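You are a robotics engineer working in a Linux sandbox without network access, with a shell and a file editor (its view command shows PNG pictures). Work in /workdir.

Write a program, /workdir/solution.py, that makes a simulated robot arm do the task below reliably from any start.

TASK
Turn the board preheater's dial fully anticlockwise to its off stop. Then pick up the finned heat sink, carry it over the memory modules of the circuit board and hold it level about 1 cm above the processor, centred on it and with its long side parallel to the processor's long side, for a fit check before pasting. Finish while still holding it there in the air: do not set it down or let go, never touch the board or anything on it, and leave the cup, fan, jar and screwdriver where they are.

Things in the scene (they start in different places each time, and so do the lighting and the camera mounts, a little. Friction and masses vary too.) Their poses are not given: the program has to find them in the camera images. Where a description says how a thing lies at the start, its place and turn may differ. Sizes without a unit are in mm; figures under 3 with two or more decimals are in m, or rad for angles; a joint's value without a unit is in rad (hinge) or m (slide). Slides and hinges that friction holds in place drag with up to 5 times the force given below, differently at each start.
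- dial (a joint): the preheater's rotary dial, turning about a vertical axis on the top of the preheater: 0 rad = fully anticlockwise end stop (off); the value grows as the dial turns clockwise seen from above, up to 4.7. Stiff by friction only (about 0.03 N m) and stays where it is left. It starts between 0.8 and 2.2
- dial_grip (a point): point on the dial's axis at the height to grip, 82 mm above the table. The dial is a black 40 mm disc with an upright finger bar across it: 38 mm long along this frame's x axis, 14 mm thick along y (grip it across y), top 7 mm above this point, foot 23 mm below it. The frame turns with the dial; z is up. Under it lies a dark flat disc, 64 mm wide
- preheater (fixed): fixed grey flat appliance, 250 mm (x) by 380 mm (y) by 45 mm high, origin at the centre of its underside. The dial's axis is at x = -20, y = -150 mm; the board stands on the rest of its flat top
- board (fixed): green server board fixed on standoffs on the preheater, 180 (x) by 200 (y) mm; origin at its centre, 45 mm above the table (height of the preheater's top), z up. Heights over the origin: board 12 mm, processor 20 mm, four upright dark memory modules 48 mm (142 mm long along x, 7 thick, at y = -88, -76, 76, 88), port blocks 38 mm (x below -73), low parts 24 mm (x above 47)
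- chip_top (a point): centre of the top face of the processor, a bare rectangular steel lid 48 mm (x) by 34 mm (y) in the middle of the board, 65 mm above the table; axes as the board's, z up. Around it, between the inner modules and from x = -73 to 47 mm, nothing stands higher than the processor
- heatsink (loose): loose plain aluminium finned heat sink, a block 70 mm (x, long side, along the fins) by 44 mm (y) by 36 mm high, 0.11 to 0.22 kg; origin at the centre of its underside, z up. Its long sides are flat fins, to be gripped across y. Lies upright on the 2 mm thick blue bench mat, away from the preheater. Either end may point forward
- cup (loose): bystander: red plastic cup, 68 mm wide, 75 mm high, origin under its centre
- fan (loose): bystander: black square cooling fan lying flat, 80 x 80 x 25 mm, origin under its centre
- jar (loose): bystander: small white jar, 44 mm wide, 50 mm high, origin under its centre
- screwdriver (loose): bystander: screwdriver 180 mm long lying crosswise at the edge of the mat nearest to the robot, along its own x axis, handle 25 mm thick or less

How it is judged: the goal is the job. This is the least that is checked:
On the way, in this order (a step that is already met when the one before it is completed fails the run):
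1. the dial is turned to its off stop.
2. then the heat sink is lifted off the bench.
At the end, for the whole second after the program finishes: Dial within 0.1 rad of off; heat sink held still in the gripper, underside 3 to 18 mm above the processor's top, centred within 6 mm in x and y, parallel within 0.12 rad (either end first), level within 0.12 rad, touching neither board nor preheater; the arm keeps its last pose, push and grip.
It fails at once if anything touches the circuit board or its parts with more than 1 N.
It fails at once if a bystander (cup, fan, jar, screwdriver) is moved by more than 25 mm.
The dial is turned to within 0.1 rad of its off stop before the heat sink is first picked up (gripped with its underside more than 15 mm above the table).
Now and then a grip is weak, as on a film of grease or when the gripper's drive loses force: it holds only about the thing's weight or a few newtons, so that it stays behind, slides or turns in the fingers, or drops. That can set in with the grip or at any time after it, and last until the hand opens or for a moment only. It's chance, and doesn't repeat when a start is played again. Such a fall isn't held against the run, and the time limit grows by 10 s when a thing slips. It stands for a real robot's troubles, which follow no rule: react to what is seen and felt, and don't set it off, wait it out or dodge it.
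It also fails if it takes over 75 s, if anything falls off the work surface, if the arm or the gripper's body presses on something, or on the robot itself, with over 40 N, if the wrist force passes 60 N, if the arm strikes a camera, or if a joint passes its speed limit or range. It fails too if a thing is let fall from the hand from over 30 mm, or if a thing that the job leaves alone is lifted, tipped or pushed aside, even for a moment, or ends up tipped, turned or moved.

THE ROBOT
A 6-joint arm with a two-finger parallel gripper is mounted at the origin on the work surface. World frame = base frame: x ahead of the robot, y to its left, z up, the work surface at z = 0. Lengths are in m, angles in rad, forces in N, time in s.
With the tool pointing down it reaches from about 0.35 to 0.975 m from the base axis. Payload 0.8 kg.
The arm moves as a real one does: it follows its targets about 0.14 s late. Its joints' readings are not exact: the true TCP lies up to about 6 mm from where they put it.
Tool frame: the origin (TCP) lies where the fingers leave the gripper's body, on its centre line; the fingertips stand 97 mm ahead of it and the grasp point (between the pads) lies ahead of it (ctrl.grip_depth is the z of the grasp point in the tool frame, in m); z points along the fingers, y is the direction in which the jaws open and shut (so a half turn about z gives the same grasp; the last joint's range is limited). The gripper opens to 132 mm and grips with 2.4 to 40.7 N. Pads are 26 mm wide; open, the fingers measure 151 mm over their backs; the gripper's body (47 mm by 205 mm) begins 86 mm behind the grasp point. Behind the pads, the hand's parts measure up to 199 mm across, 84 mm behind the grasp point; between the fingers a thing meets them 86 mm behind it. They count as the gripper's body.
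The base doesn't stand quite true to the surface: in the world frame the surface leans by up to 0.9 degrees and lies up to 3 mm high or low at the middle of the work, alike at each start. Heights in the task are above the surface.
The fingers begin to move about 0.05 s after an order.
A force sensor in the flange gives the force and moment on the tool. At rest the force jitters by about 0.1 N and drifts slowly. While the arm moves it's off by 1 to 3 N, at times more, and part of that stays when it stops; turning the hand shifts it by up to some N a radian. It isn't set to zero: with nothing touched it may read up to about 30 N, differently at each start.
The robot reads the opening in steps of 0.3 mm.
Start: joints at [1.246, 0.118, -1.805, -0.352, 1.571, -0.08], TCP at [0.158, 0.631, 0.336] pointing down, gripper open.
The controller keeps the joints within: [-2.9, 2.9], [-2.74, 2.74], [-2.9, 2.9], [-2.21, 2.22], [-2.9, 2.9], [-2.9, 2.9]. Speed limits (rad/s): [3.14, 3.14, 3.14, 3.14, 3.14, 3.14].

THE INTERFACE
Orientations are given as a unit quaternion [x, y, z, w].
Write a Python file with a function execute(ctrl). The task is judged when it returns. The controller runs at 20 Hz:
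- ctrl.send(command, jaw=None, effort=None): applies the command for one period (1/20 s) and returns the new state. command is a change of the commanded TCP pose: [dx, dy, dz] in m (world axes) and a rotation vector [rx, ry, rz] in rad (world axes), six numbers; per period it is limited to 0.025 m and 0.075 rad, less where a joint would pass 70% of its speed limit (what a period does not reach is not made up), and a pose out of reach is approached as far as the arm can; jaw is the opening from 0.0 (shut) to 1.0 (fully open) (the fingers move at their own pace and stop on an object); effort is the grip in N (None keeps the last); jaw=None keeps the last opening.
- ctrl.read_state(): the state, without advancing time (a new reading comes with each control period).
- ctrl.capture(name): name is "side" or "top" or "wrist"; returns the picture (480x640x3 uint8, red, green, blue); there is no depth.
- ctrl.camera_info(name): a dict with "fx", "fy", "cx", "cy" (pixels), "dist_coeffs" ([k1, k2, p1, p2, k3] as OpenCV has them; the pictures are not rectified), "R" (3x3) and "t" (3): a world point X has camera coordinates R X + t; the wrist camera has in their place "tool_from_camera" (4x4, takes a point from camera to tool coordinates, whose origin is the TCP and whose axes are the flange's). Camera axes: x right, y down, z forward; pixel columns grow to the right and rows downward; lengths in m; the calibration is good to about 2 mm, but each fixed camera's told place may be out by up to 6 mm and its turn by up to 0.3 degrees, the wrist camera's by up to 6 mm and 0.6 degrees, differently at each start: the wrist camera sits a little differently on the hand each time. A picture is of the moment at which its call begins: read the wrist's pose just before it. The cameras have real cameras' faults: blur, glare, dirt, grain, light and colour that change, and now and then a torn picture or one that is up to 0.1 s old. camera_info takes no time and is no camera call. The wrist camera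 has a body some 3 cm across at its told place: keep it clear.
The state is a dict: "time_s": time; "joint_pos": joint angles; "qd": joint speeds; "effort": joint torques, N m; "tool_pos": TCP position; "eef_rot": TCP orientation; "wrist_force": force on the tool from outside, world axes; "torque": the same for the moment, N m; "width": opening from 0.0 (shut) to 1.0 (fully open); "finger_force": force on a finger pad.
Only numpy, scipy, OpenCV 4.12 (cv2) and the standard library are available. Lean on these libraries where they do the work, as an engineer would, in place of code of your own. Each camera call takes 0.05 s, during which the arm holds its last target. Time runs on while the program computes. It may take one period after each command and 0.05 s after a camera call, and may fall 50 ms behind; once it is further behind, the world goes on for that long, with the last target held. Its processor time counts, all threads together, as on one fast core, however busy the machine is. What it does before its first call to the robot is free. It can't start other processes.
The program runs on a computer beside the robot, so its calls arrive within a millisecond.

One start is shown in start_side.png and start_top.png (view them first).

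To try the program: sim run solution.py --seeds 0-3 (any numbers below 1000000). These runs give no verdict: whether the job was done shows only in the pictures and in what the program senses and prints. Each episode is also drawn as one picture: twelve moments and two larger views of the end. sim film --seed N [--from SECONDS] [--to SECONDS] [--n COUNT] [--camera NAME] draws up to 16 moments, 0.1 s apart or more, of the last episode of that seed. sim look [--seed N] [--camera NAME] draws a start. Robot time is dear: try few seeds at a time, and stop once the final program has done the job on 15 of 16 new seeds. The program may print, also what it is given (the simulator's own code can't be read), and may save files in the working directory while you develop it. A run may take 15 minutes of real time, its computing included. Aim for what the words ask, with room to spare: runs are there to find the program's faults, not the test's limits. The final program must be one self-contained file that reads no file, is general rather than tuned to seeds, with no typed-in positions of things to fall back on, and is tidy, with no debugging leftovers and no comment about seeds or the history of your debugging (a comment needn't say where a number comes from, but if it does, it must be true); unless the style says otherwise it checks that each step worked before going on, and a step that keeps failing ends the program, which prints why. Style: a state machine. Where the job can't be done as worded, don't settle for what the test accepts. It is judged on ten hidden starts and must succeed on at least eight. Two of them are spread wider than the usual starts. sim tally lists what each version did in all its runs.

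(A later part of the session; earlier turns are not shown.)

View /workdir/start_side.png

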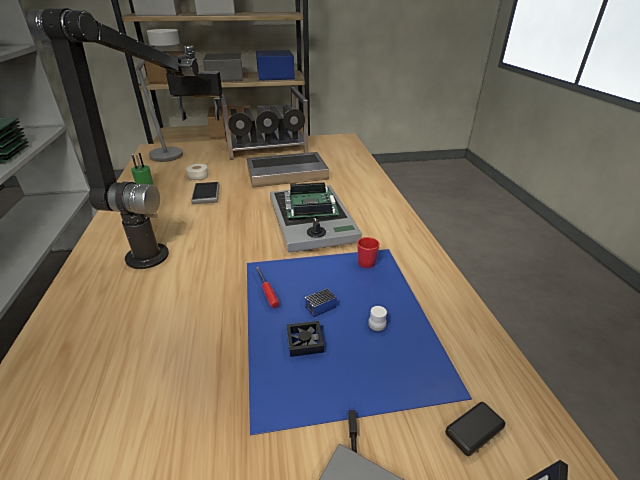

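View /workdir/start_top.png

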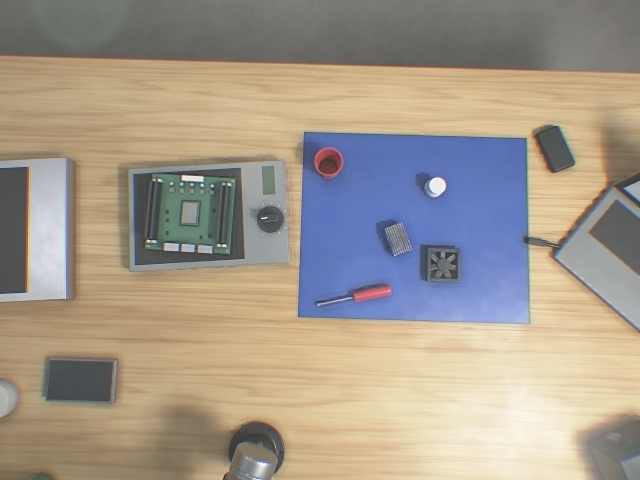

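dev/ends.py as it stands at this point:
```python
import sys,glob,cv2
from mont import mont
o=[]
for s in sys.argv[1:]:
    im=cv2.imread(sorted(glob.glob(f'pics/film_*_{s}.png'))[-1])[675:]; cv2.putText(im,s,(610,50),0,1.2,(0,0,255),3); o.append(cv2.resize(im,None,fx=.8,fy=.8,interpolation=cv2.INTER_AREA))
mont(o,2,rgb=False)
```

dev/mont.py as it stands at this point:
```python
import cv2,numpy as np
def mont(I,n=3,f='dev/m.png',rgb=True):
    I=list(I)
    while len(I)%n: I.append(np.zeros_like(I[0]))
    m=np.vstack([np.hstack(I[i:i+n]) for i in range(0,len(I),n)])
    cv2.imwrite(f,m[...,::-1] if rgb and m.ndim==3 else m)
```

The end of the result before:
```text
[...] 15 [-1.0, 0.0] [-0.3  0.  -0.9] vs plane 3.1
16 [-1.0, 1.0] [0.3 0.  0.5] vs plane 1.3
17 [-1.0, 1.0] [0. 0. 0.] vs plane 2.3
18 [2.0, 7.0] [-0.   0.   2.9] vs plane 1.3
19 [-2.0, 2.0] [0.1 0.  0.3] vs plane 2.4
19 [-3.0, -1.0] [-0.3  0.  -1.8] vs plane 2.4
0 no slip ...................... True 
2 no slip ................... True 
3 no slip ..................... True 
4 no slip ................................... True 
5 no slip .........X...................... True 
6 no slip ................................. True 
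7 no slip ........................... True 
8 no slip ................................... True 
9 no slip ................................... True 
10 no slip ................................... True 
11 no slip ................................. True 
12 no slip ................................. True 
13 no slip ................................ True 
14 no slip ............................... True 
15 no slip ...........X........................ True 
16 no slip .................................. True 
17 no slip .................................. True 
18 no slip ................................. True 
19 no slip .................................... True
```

```bash
cd /workdir; md5sum solution.py; ls pics/film_*_40?.png 2>/dev/null; sim run solution.py --seeds 400-403 | grep -v drawn; sim run solution.py --seeds 404-407 | grep -v drawn; python3 dev/ends.py $(seq 400 407)
```

View /workdir/dev/m.png

```text
7f0e47a36d3ebe1d90f89b54edb12680  solution.py
seed 400: ran (40.81 s, 0.76 s of it while the program computed)
  peaks (forces smoothed over 0.04 s; joint_speed as a share of its limit): {'wrist_N': 4.42, 'joint_speed': 0.48}
  printed:
    [ 22.2 s] dial turned from 1.77 to 0.02 rad, stop felt
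    [ 39.5 s] heat sink 10.4 mm over the processor, 0.5 mm off centre, 0.002 rad askew
seed 401: ran (39.44 s, 0.49 s of it while the program computed)
  peaks (forces smoothed over 0.04 s; joint_speed as a share of its limit): {'wrist_N': 2.9, 'joint_speed': 0.41}
  printed:
    [ 21.4 s] dial turned from 2.18 to 0.02 rad, stop felt
    [ 38.1 s] heat sink 10.1 mm over the processor, 0.2 mm off centre, 0.000 rad askew
seed 402: ran (54.72 s, 1.27 s of it while the program computed)
  peaks (forces smoothed over 0.04 s; joint_speed as a share of its limit): {'wrist_N': 4.83, 'joint_speed': 0.55}
  printed:
    [ 31.7 s] dial turned from 0.92 to -0.01 rad, stop felt
    [ 53.4 s] heat sink 10.3 mm over the processor, 0.7 mm off centre, 0.002 rad askew
seed 403: ran (36.77 s, 0.52 s of it while the program computed)
  peaks (forces smoothed over 0.04 s; joint_speed as a share of its limit): {'wrist_N': 2.73, 'joint_speed': 0.41}
  printed:
    [ 20.2 s] dial turned from 1.68 to 0.02 rad, stop felt
    [ 35.5 s] heat sink 10.5 mm over the processor, 0.4 mm off centre, 0.002 rad askew
4 run
seed 404: ran (40.79 s, 0.49 s of it while the program computed)
  peaks (forces smoothed over 0.04 s; joint_speed as a share of its limit): {'wrist_N': 16.05, 'joint_speed': 0.47}
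  printed:
    [ 23.8 s] dial turned from 1.24 to -0.03 rad, stop felt
    [ 39.5 s] heat sink 10.6 mm over the processor, 0.4 mm off centre, 0.002 rad askew
seed 405: ran (35.94 s, 0.49 s of it while the program computed)
  peaks (forces smoothed over 0.04 s; joint_speed as a share of its limit): {'wrist_N': 6.54, 'joint_speed': 0.41}
  printed:
    [ 20.9 s] dial turned from 1.27 to -0.01 rad, stop felt
    [ 34.6 s] heat sink 10.0 mm over the processor, 0.3 mm off centre, 0.001 rad askew
seed 406: ran (38.08 s, 0.53 s of it while the program computed)
  peaks (forces smoothed over 0.04 s; joint_speed as a share of its limit): {'wrist_N': 4.09, 'joint_speed': 0.41}
  printed:
    [ 21.5 s] dial turned from 1.07 to 0.02 rad, stop felt
    [ 36.8 s] heat sink 10.6 mm over the processor, 0.5 mm off centre, 0.003 rad askew
seed 407: ran (34.22 s, 0.52 s of it while the program computed)
  peaks (forces smoothed over 0.04 s; joint_speed as a share of its limit): {'wrist_N': 2.98, 'joint_speed': 0.41}
  printed:
    [ 20.1 s] dial turned from 0.96 to 0.02 rad, stop felt
    [ 32.9 s] heat sink 10.6 mm over the processor, 0.3 mm off centre, 0.002 rad askew
4 run
```

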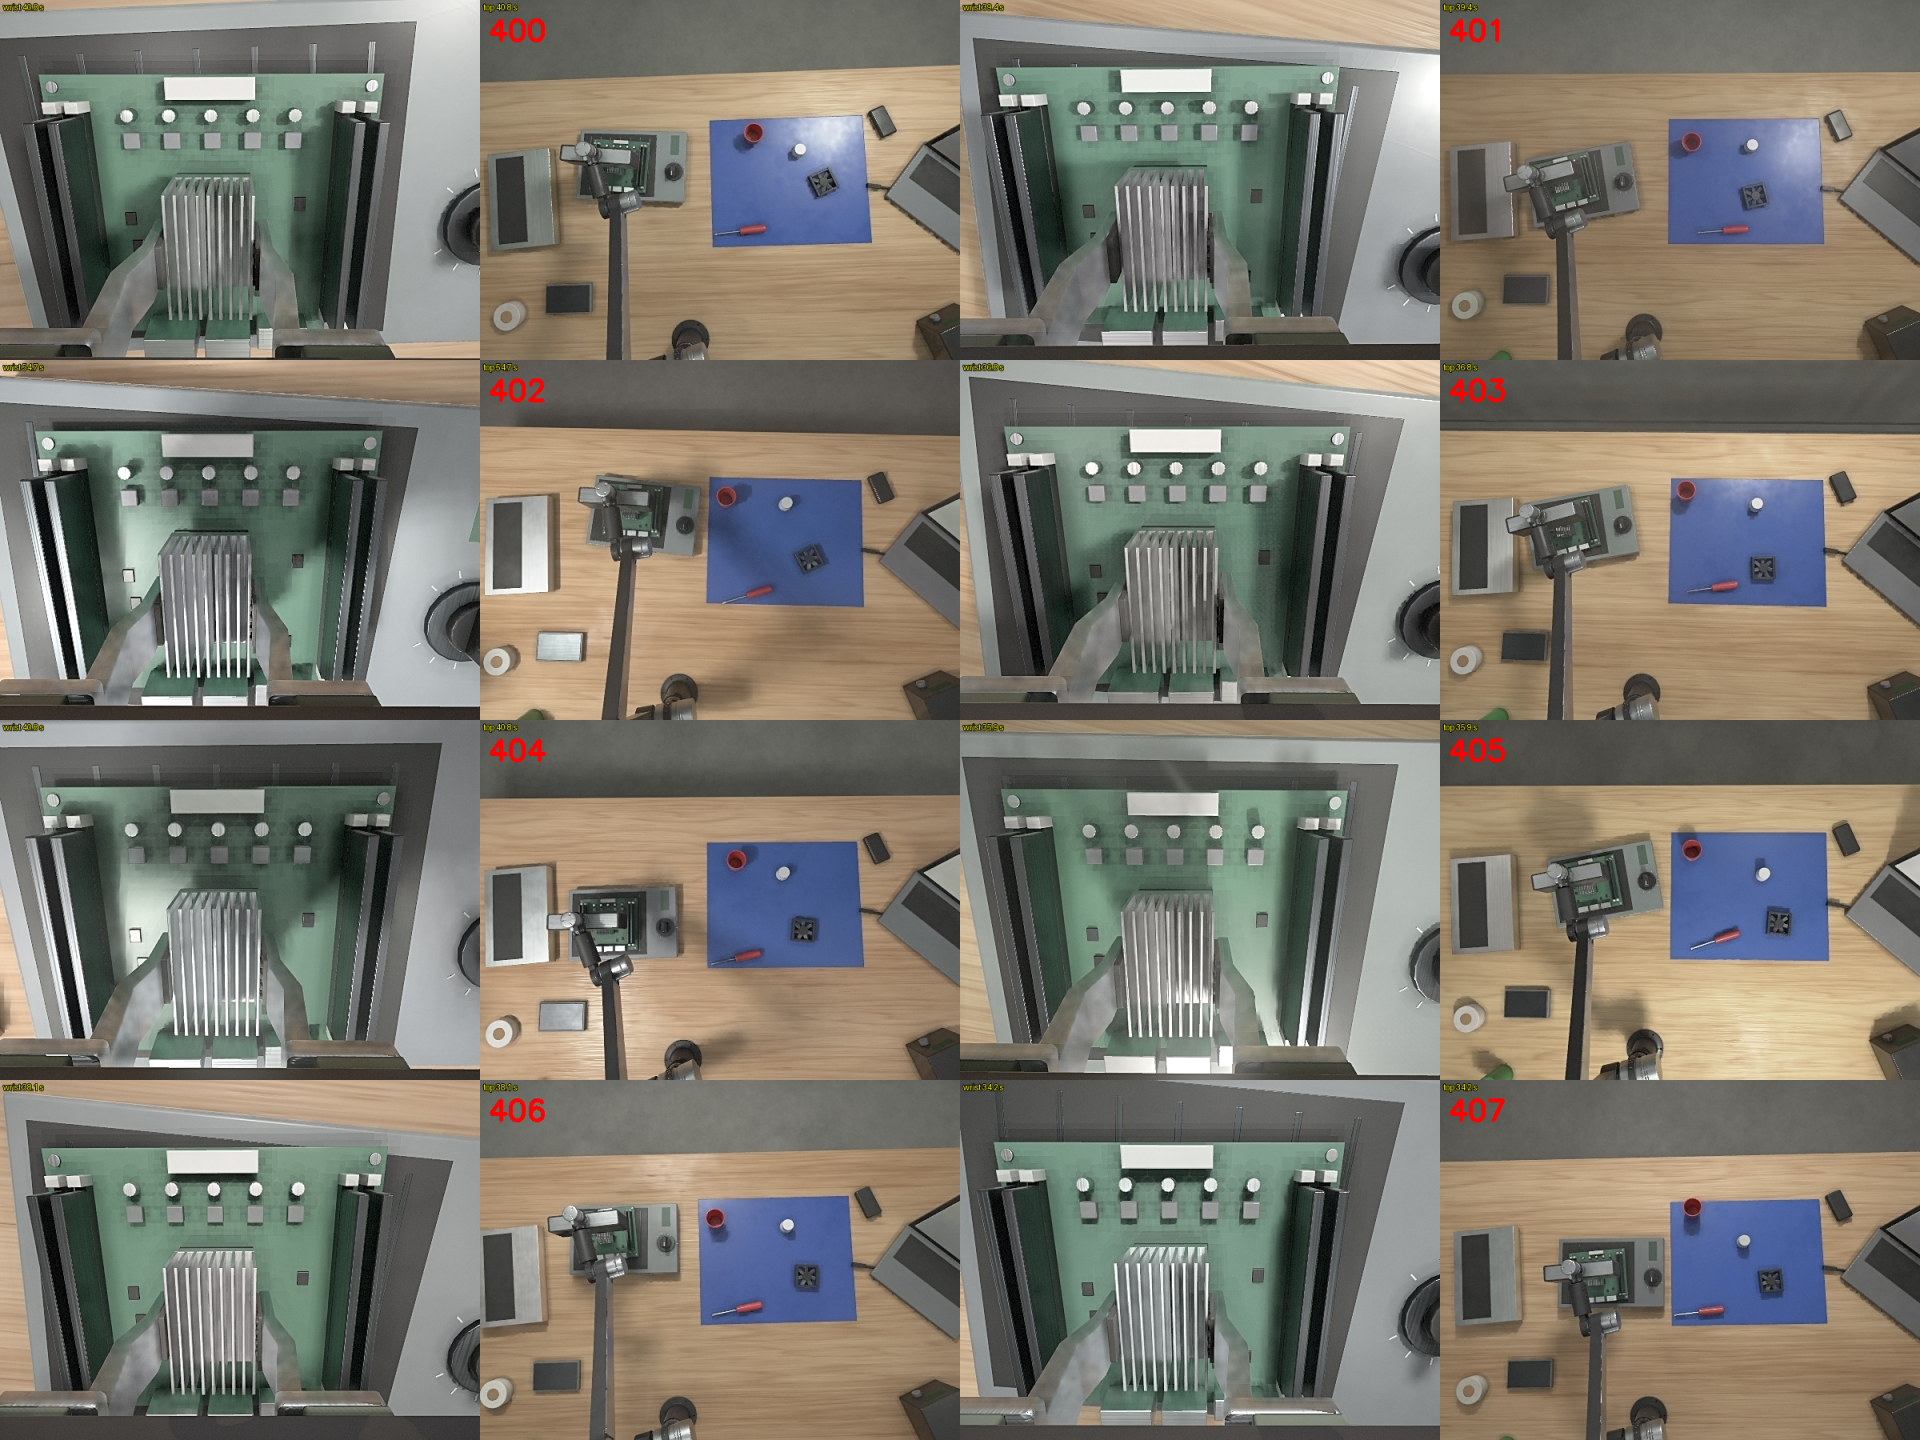

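```bash
cd /workdir; sim run solution.py --seeds 408-411 | grep -v drawn; sim run solution.py --seeds 412-415 | grep -v drawn; python3 dev/ends.py $(seq 408 415)
```

View /workdir/dev/m.png

```text
seed 408: ran (46.49 s, 0.49 s of it while the program computed)
  peaks (forces smoothed over 0.04 s; joint_speed as a share of its limit): {'wrist_N': 4.65, 'joint_speed': 0.51}
  printed:
    [ 31.6 s] dial turned from 0.69 to 0.03 rad, stop felt
    [ 45.2 s] heat sink 10.7 mm over the processor, 0.5 mm off centre, 0.004 rad askew
seed 409: ran (38.02 s, 0.52 s of it while the program computed)
  peaks (forces smoothed over 0.04 s; joint_speed as a share of its limit): {'wrist_N': 3.48, 'joint_speed': 0.41}
  printed:
    [ 20.1 s] dial turned from 1.38 to -0.01 rad, stop felt
    [ 36.7 s] heat sink 10.2 mm over the processor, 0.7 mm off centre, 0.002 rad askew
seed 410: ran (39.0 s, 0.5 s of it while the program computed)
  peaks (forces smoothed over 0.04 s; joint_speed as a share of its limit): {'wrist_N': 6.64, 'joint_speed': 0.42}
  printed:
    [ 21.5 s] dial turned from 1.95 to -0.01 rad, stop felt
    [ 37.7 s] heat sink 9.7 mm over the processor, 0.8 mm off centre, 0.001 rad askew
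seed 411: ran (36.28 s, 0.53 s of it while the program computed)
  peaks (forces smoothed over 0.04 s; joint_speed as a share of its limit): {'wrist_N': 2.97, 'joint_speed': 0.5}
  printed:
    [ 20.4 s] dial turned from 1.18 to 0.02 rad, stop felt
    [ 35.0 s] heat sink 10.3 mm over the processor, 0.4 mm off centre, 0.001 rad askew
4 run
seed 412: ran (37.59 s, 0.54 s of it while the program computed)
  peaks (forces smoothed over 0.04 s; joint_speed as a share of its limit): {'wrist_N': 8.8, 'joint_speed': 0.64}
  printed:
    [ 19.8 s] dial turned from 1.24 to -0.00 rad, stop felt
    [ 36.3 s] heat sink 10.4 mm over the processor, 0.9 mm off centre, 0.002 rad askew
seed 413: ran (39.12 s, 0.52 s of it while the program computed)
  peaks (forces smoothed over 0.04 s; joint_speed as a share of its limit): {'wrist_N': 2.48, 'joint_speed': 0.51}
  printed:
    [ 22.8 s] dial turned from 1.72 to 0.02 rad, stop felt
    [ 37.8 s] heat sink 10.8 mm over the processor, 0.4 mm off centre, 0.002 rad askew
seed 414: ran (40.38 s, 0.62 s of it while the program computed)
  peaks (forces smoothed over 0.04 s; joint_speed as a share of its limit): {'wrist_N': 4.05, 'joint_speed': 0.41}
  printed:
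    [ 23.2 s] dial turned from 0.87 to -0.04 rad, stop felt
    [ 39.1 s] heat sink 10.1 mm over the processor, 0.9 mm off centre, 0.002 rad askew
seed 415: ran (43.86 s, 0.66 s of it while the program computed)
  peaks (forces smoothed over 0.04 s; joint_speed as a share of its limit): {'wrist_N': 5.41, 'joint_speed': 0.43}
  printed:
    [ 20.6 s] dial turned from 0.97 to -0.03 rad, stop felt
    [ 29.0 s] GRIP_SINK failed: the jaws have no firm grip across the heat sink
    [ 42.6 s] heat sink 10.2 mm over the processor, 0.4 mm off centre, 0.001 rad askew
4 run
```

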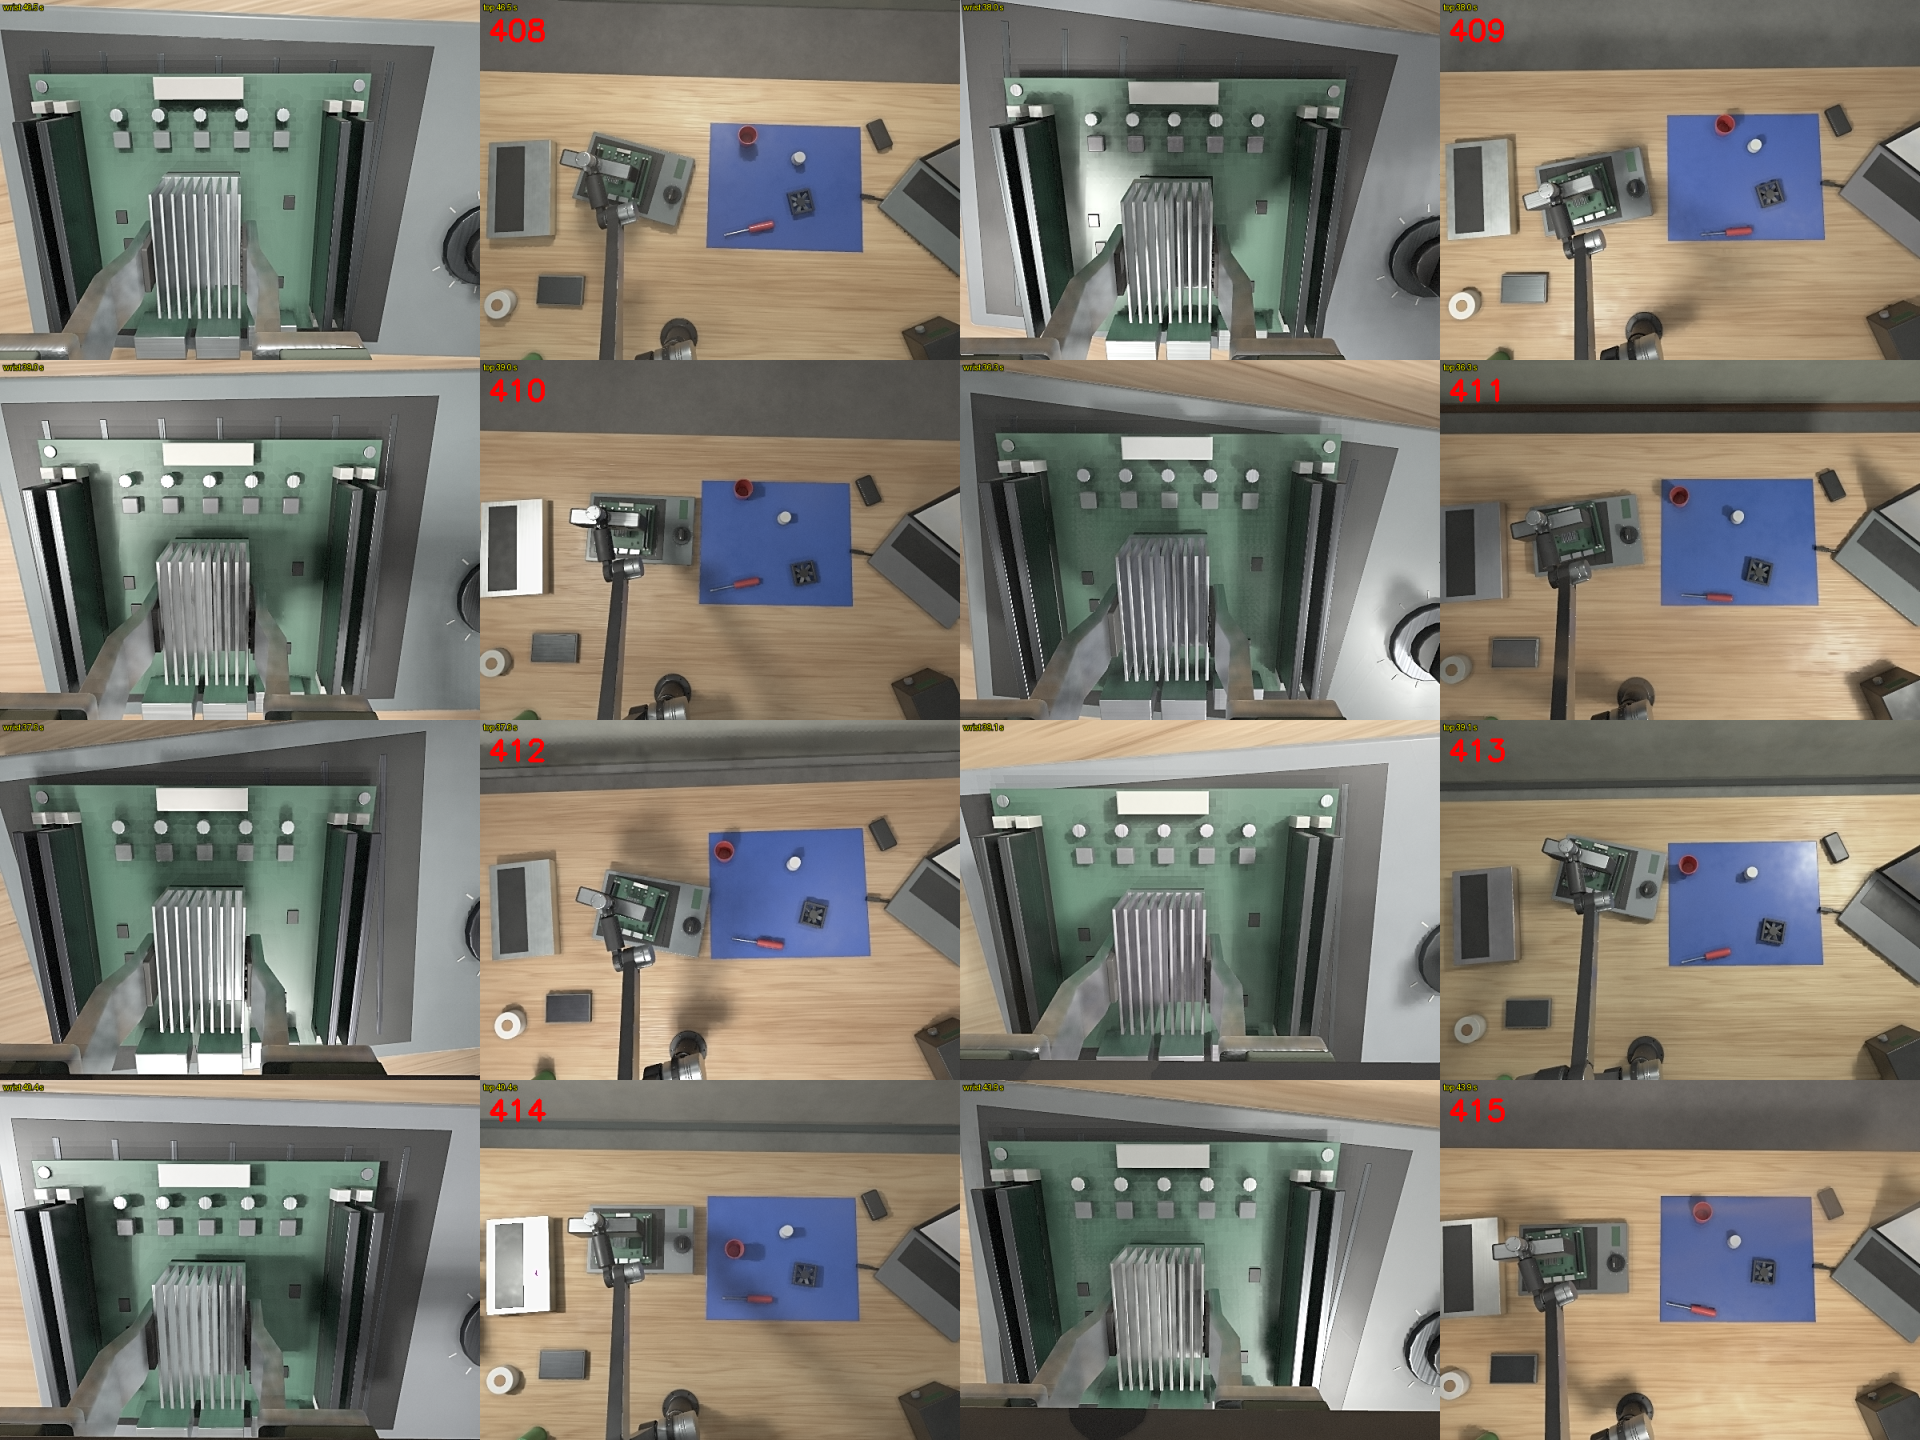

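```bash
cd /workdir; for s in $(seq 400 415); do cp $(sim film --seed $s --n 2 --camera top | grep -o '/workdir.*png') dev/b$s.png; done
python3 - <<'E'
import cv2,numpy as np
from dev.mont import mont
o=[]
for s in range(400,416):
    im=cv2.imread(f'dev/b{s}.png'); w=im.shape[1]//2; a,b=im[:,:w],im[:,w:]
    d=cv2.addWeighted(cv2.absdiff(a,b),3,a,.25,0)[110:350,120:520].copy(); cv2.putText(d,str(s),(340,20),0,.7,(0,255,255),2); o.append(d)
mont(o,4,rgb=False)
E
sim tally; md5sum solution.py; grep -niE 'seed|debug|open\(|pickle' solution.py; wc -l solution.py
```

View /workdir/dev/m.png

```text
versions 1-2: 3 runs
version 3, dev/run.py: 1 runs, on seeds 2; peak wrist force 8 N, highest fall 0 mm, largest shift of a thing to be left alone 0 mm
version 4, dev/run.py: 3 runs, on seeds 4,6-7; peak wrist force 10 N, highest fall 0 mm, largest shift of a thing to be left alone 0 mm
version 5, dev/run.py: 4 runs, on seeds 3-4,8-9; peak wrist force 24 N, highest fall 0 mm, largest shift of a thing to be left alone 0 mm
version 6, dev/run.py: 4 runs, on seeds 9-12; peak wrist force 8 N, highest fall 0 mm, largest shift of a thing to be left alone 0 mm
version 7, dev/run_inj.py: 1 runs, on seeds 12; peak wrist force 7 N, highest fall 7 mm, largest shift of a thing to be left alone 0 mm
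version 8, dev/run.py: 4 runs, on seeds 25,32,45,51; peak wrist force 9 N, highest fall 0 mm, largest shift of a thing to be left alone 0 mm
version 9, solution.py: 4 runs, on seeds 100-103; peak wrist force 10 N, highest fall 0 mm, largest shift of a thing to be left alone 0 mm
version 10, solution.py: 5 runs, on seeds 102,200-203; peak wrist force 16 N, highest fall 0 mm, largest shift of a thing to be left alone 0 mm
version 11, dev/run.py: 2 runs, on seeds 202-203; peak wrist force 7 N, highest fall 0 mm, largest shift of a thing to be left alone 0 mm
version 12, solution.py: 8 runs, on seeds 300-307; peak wrist force 10 N, highest fall 0 mm, largest shift of a thing to be left alone 0 mm
version 13, dev/run.py: 1 runs, on seeds 304; peak wrist force 6 N, highest fall 0 mm, largest shift of a thing to be left alone 0 mm
version 14, solution.py as it stands: 16 runs, on seeds 400-415; peak wrist force 16 N, highest fall 0 mm, largest shift of a thing to be left alone 0 mm
7f0e47a36d3ebe1d90f89b54edb12680  solution.py
977 solution.py
```

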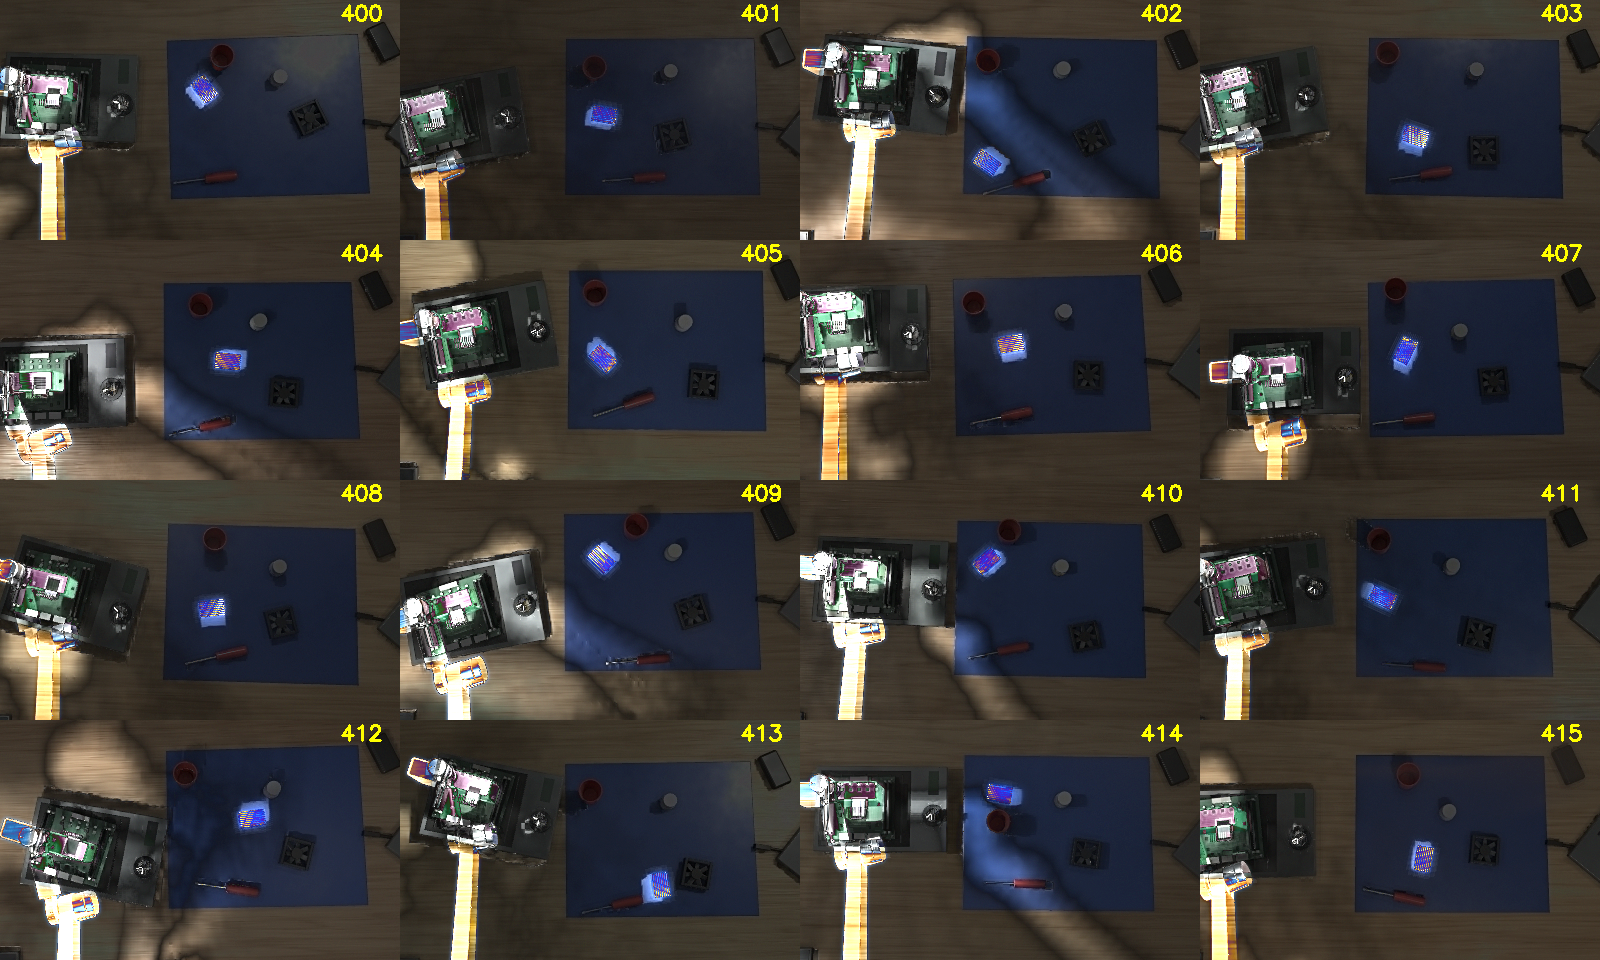

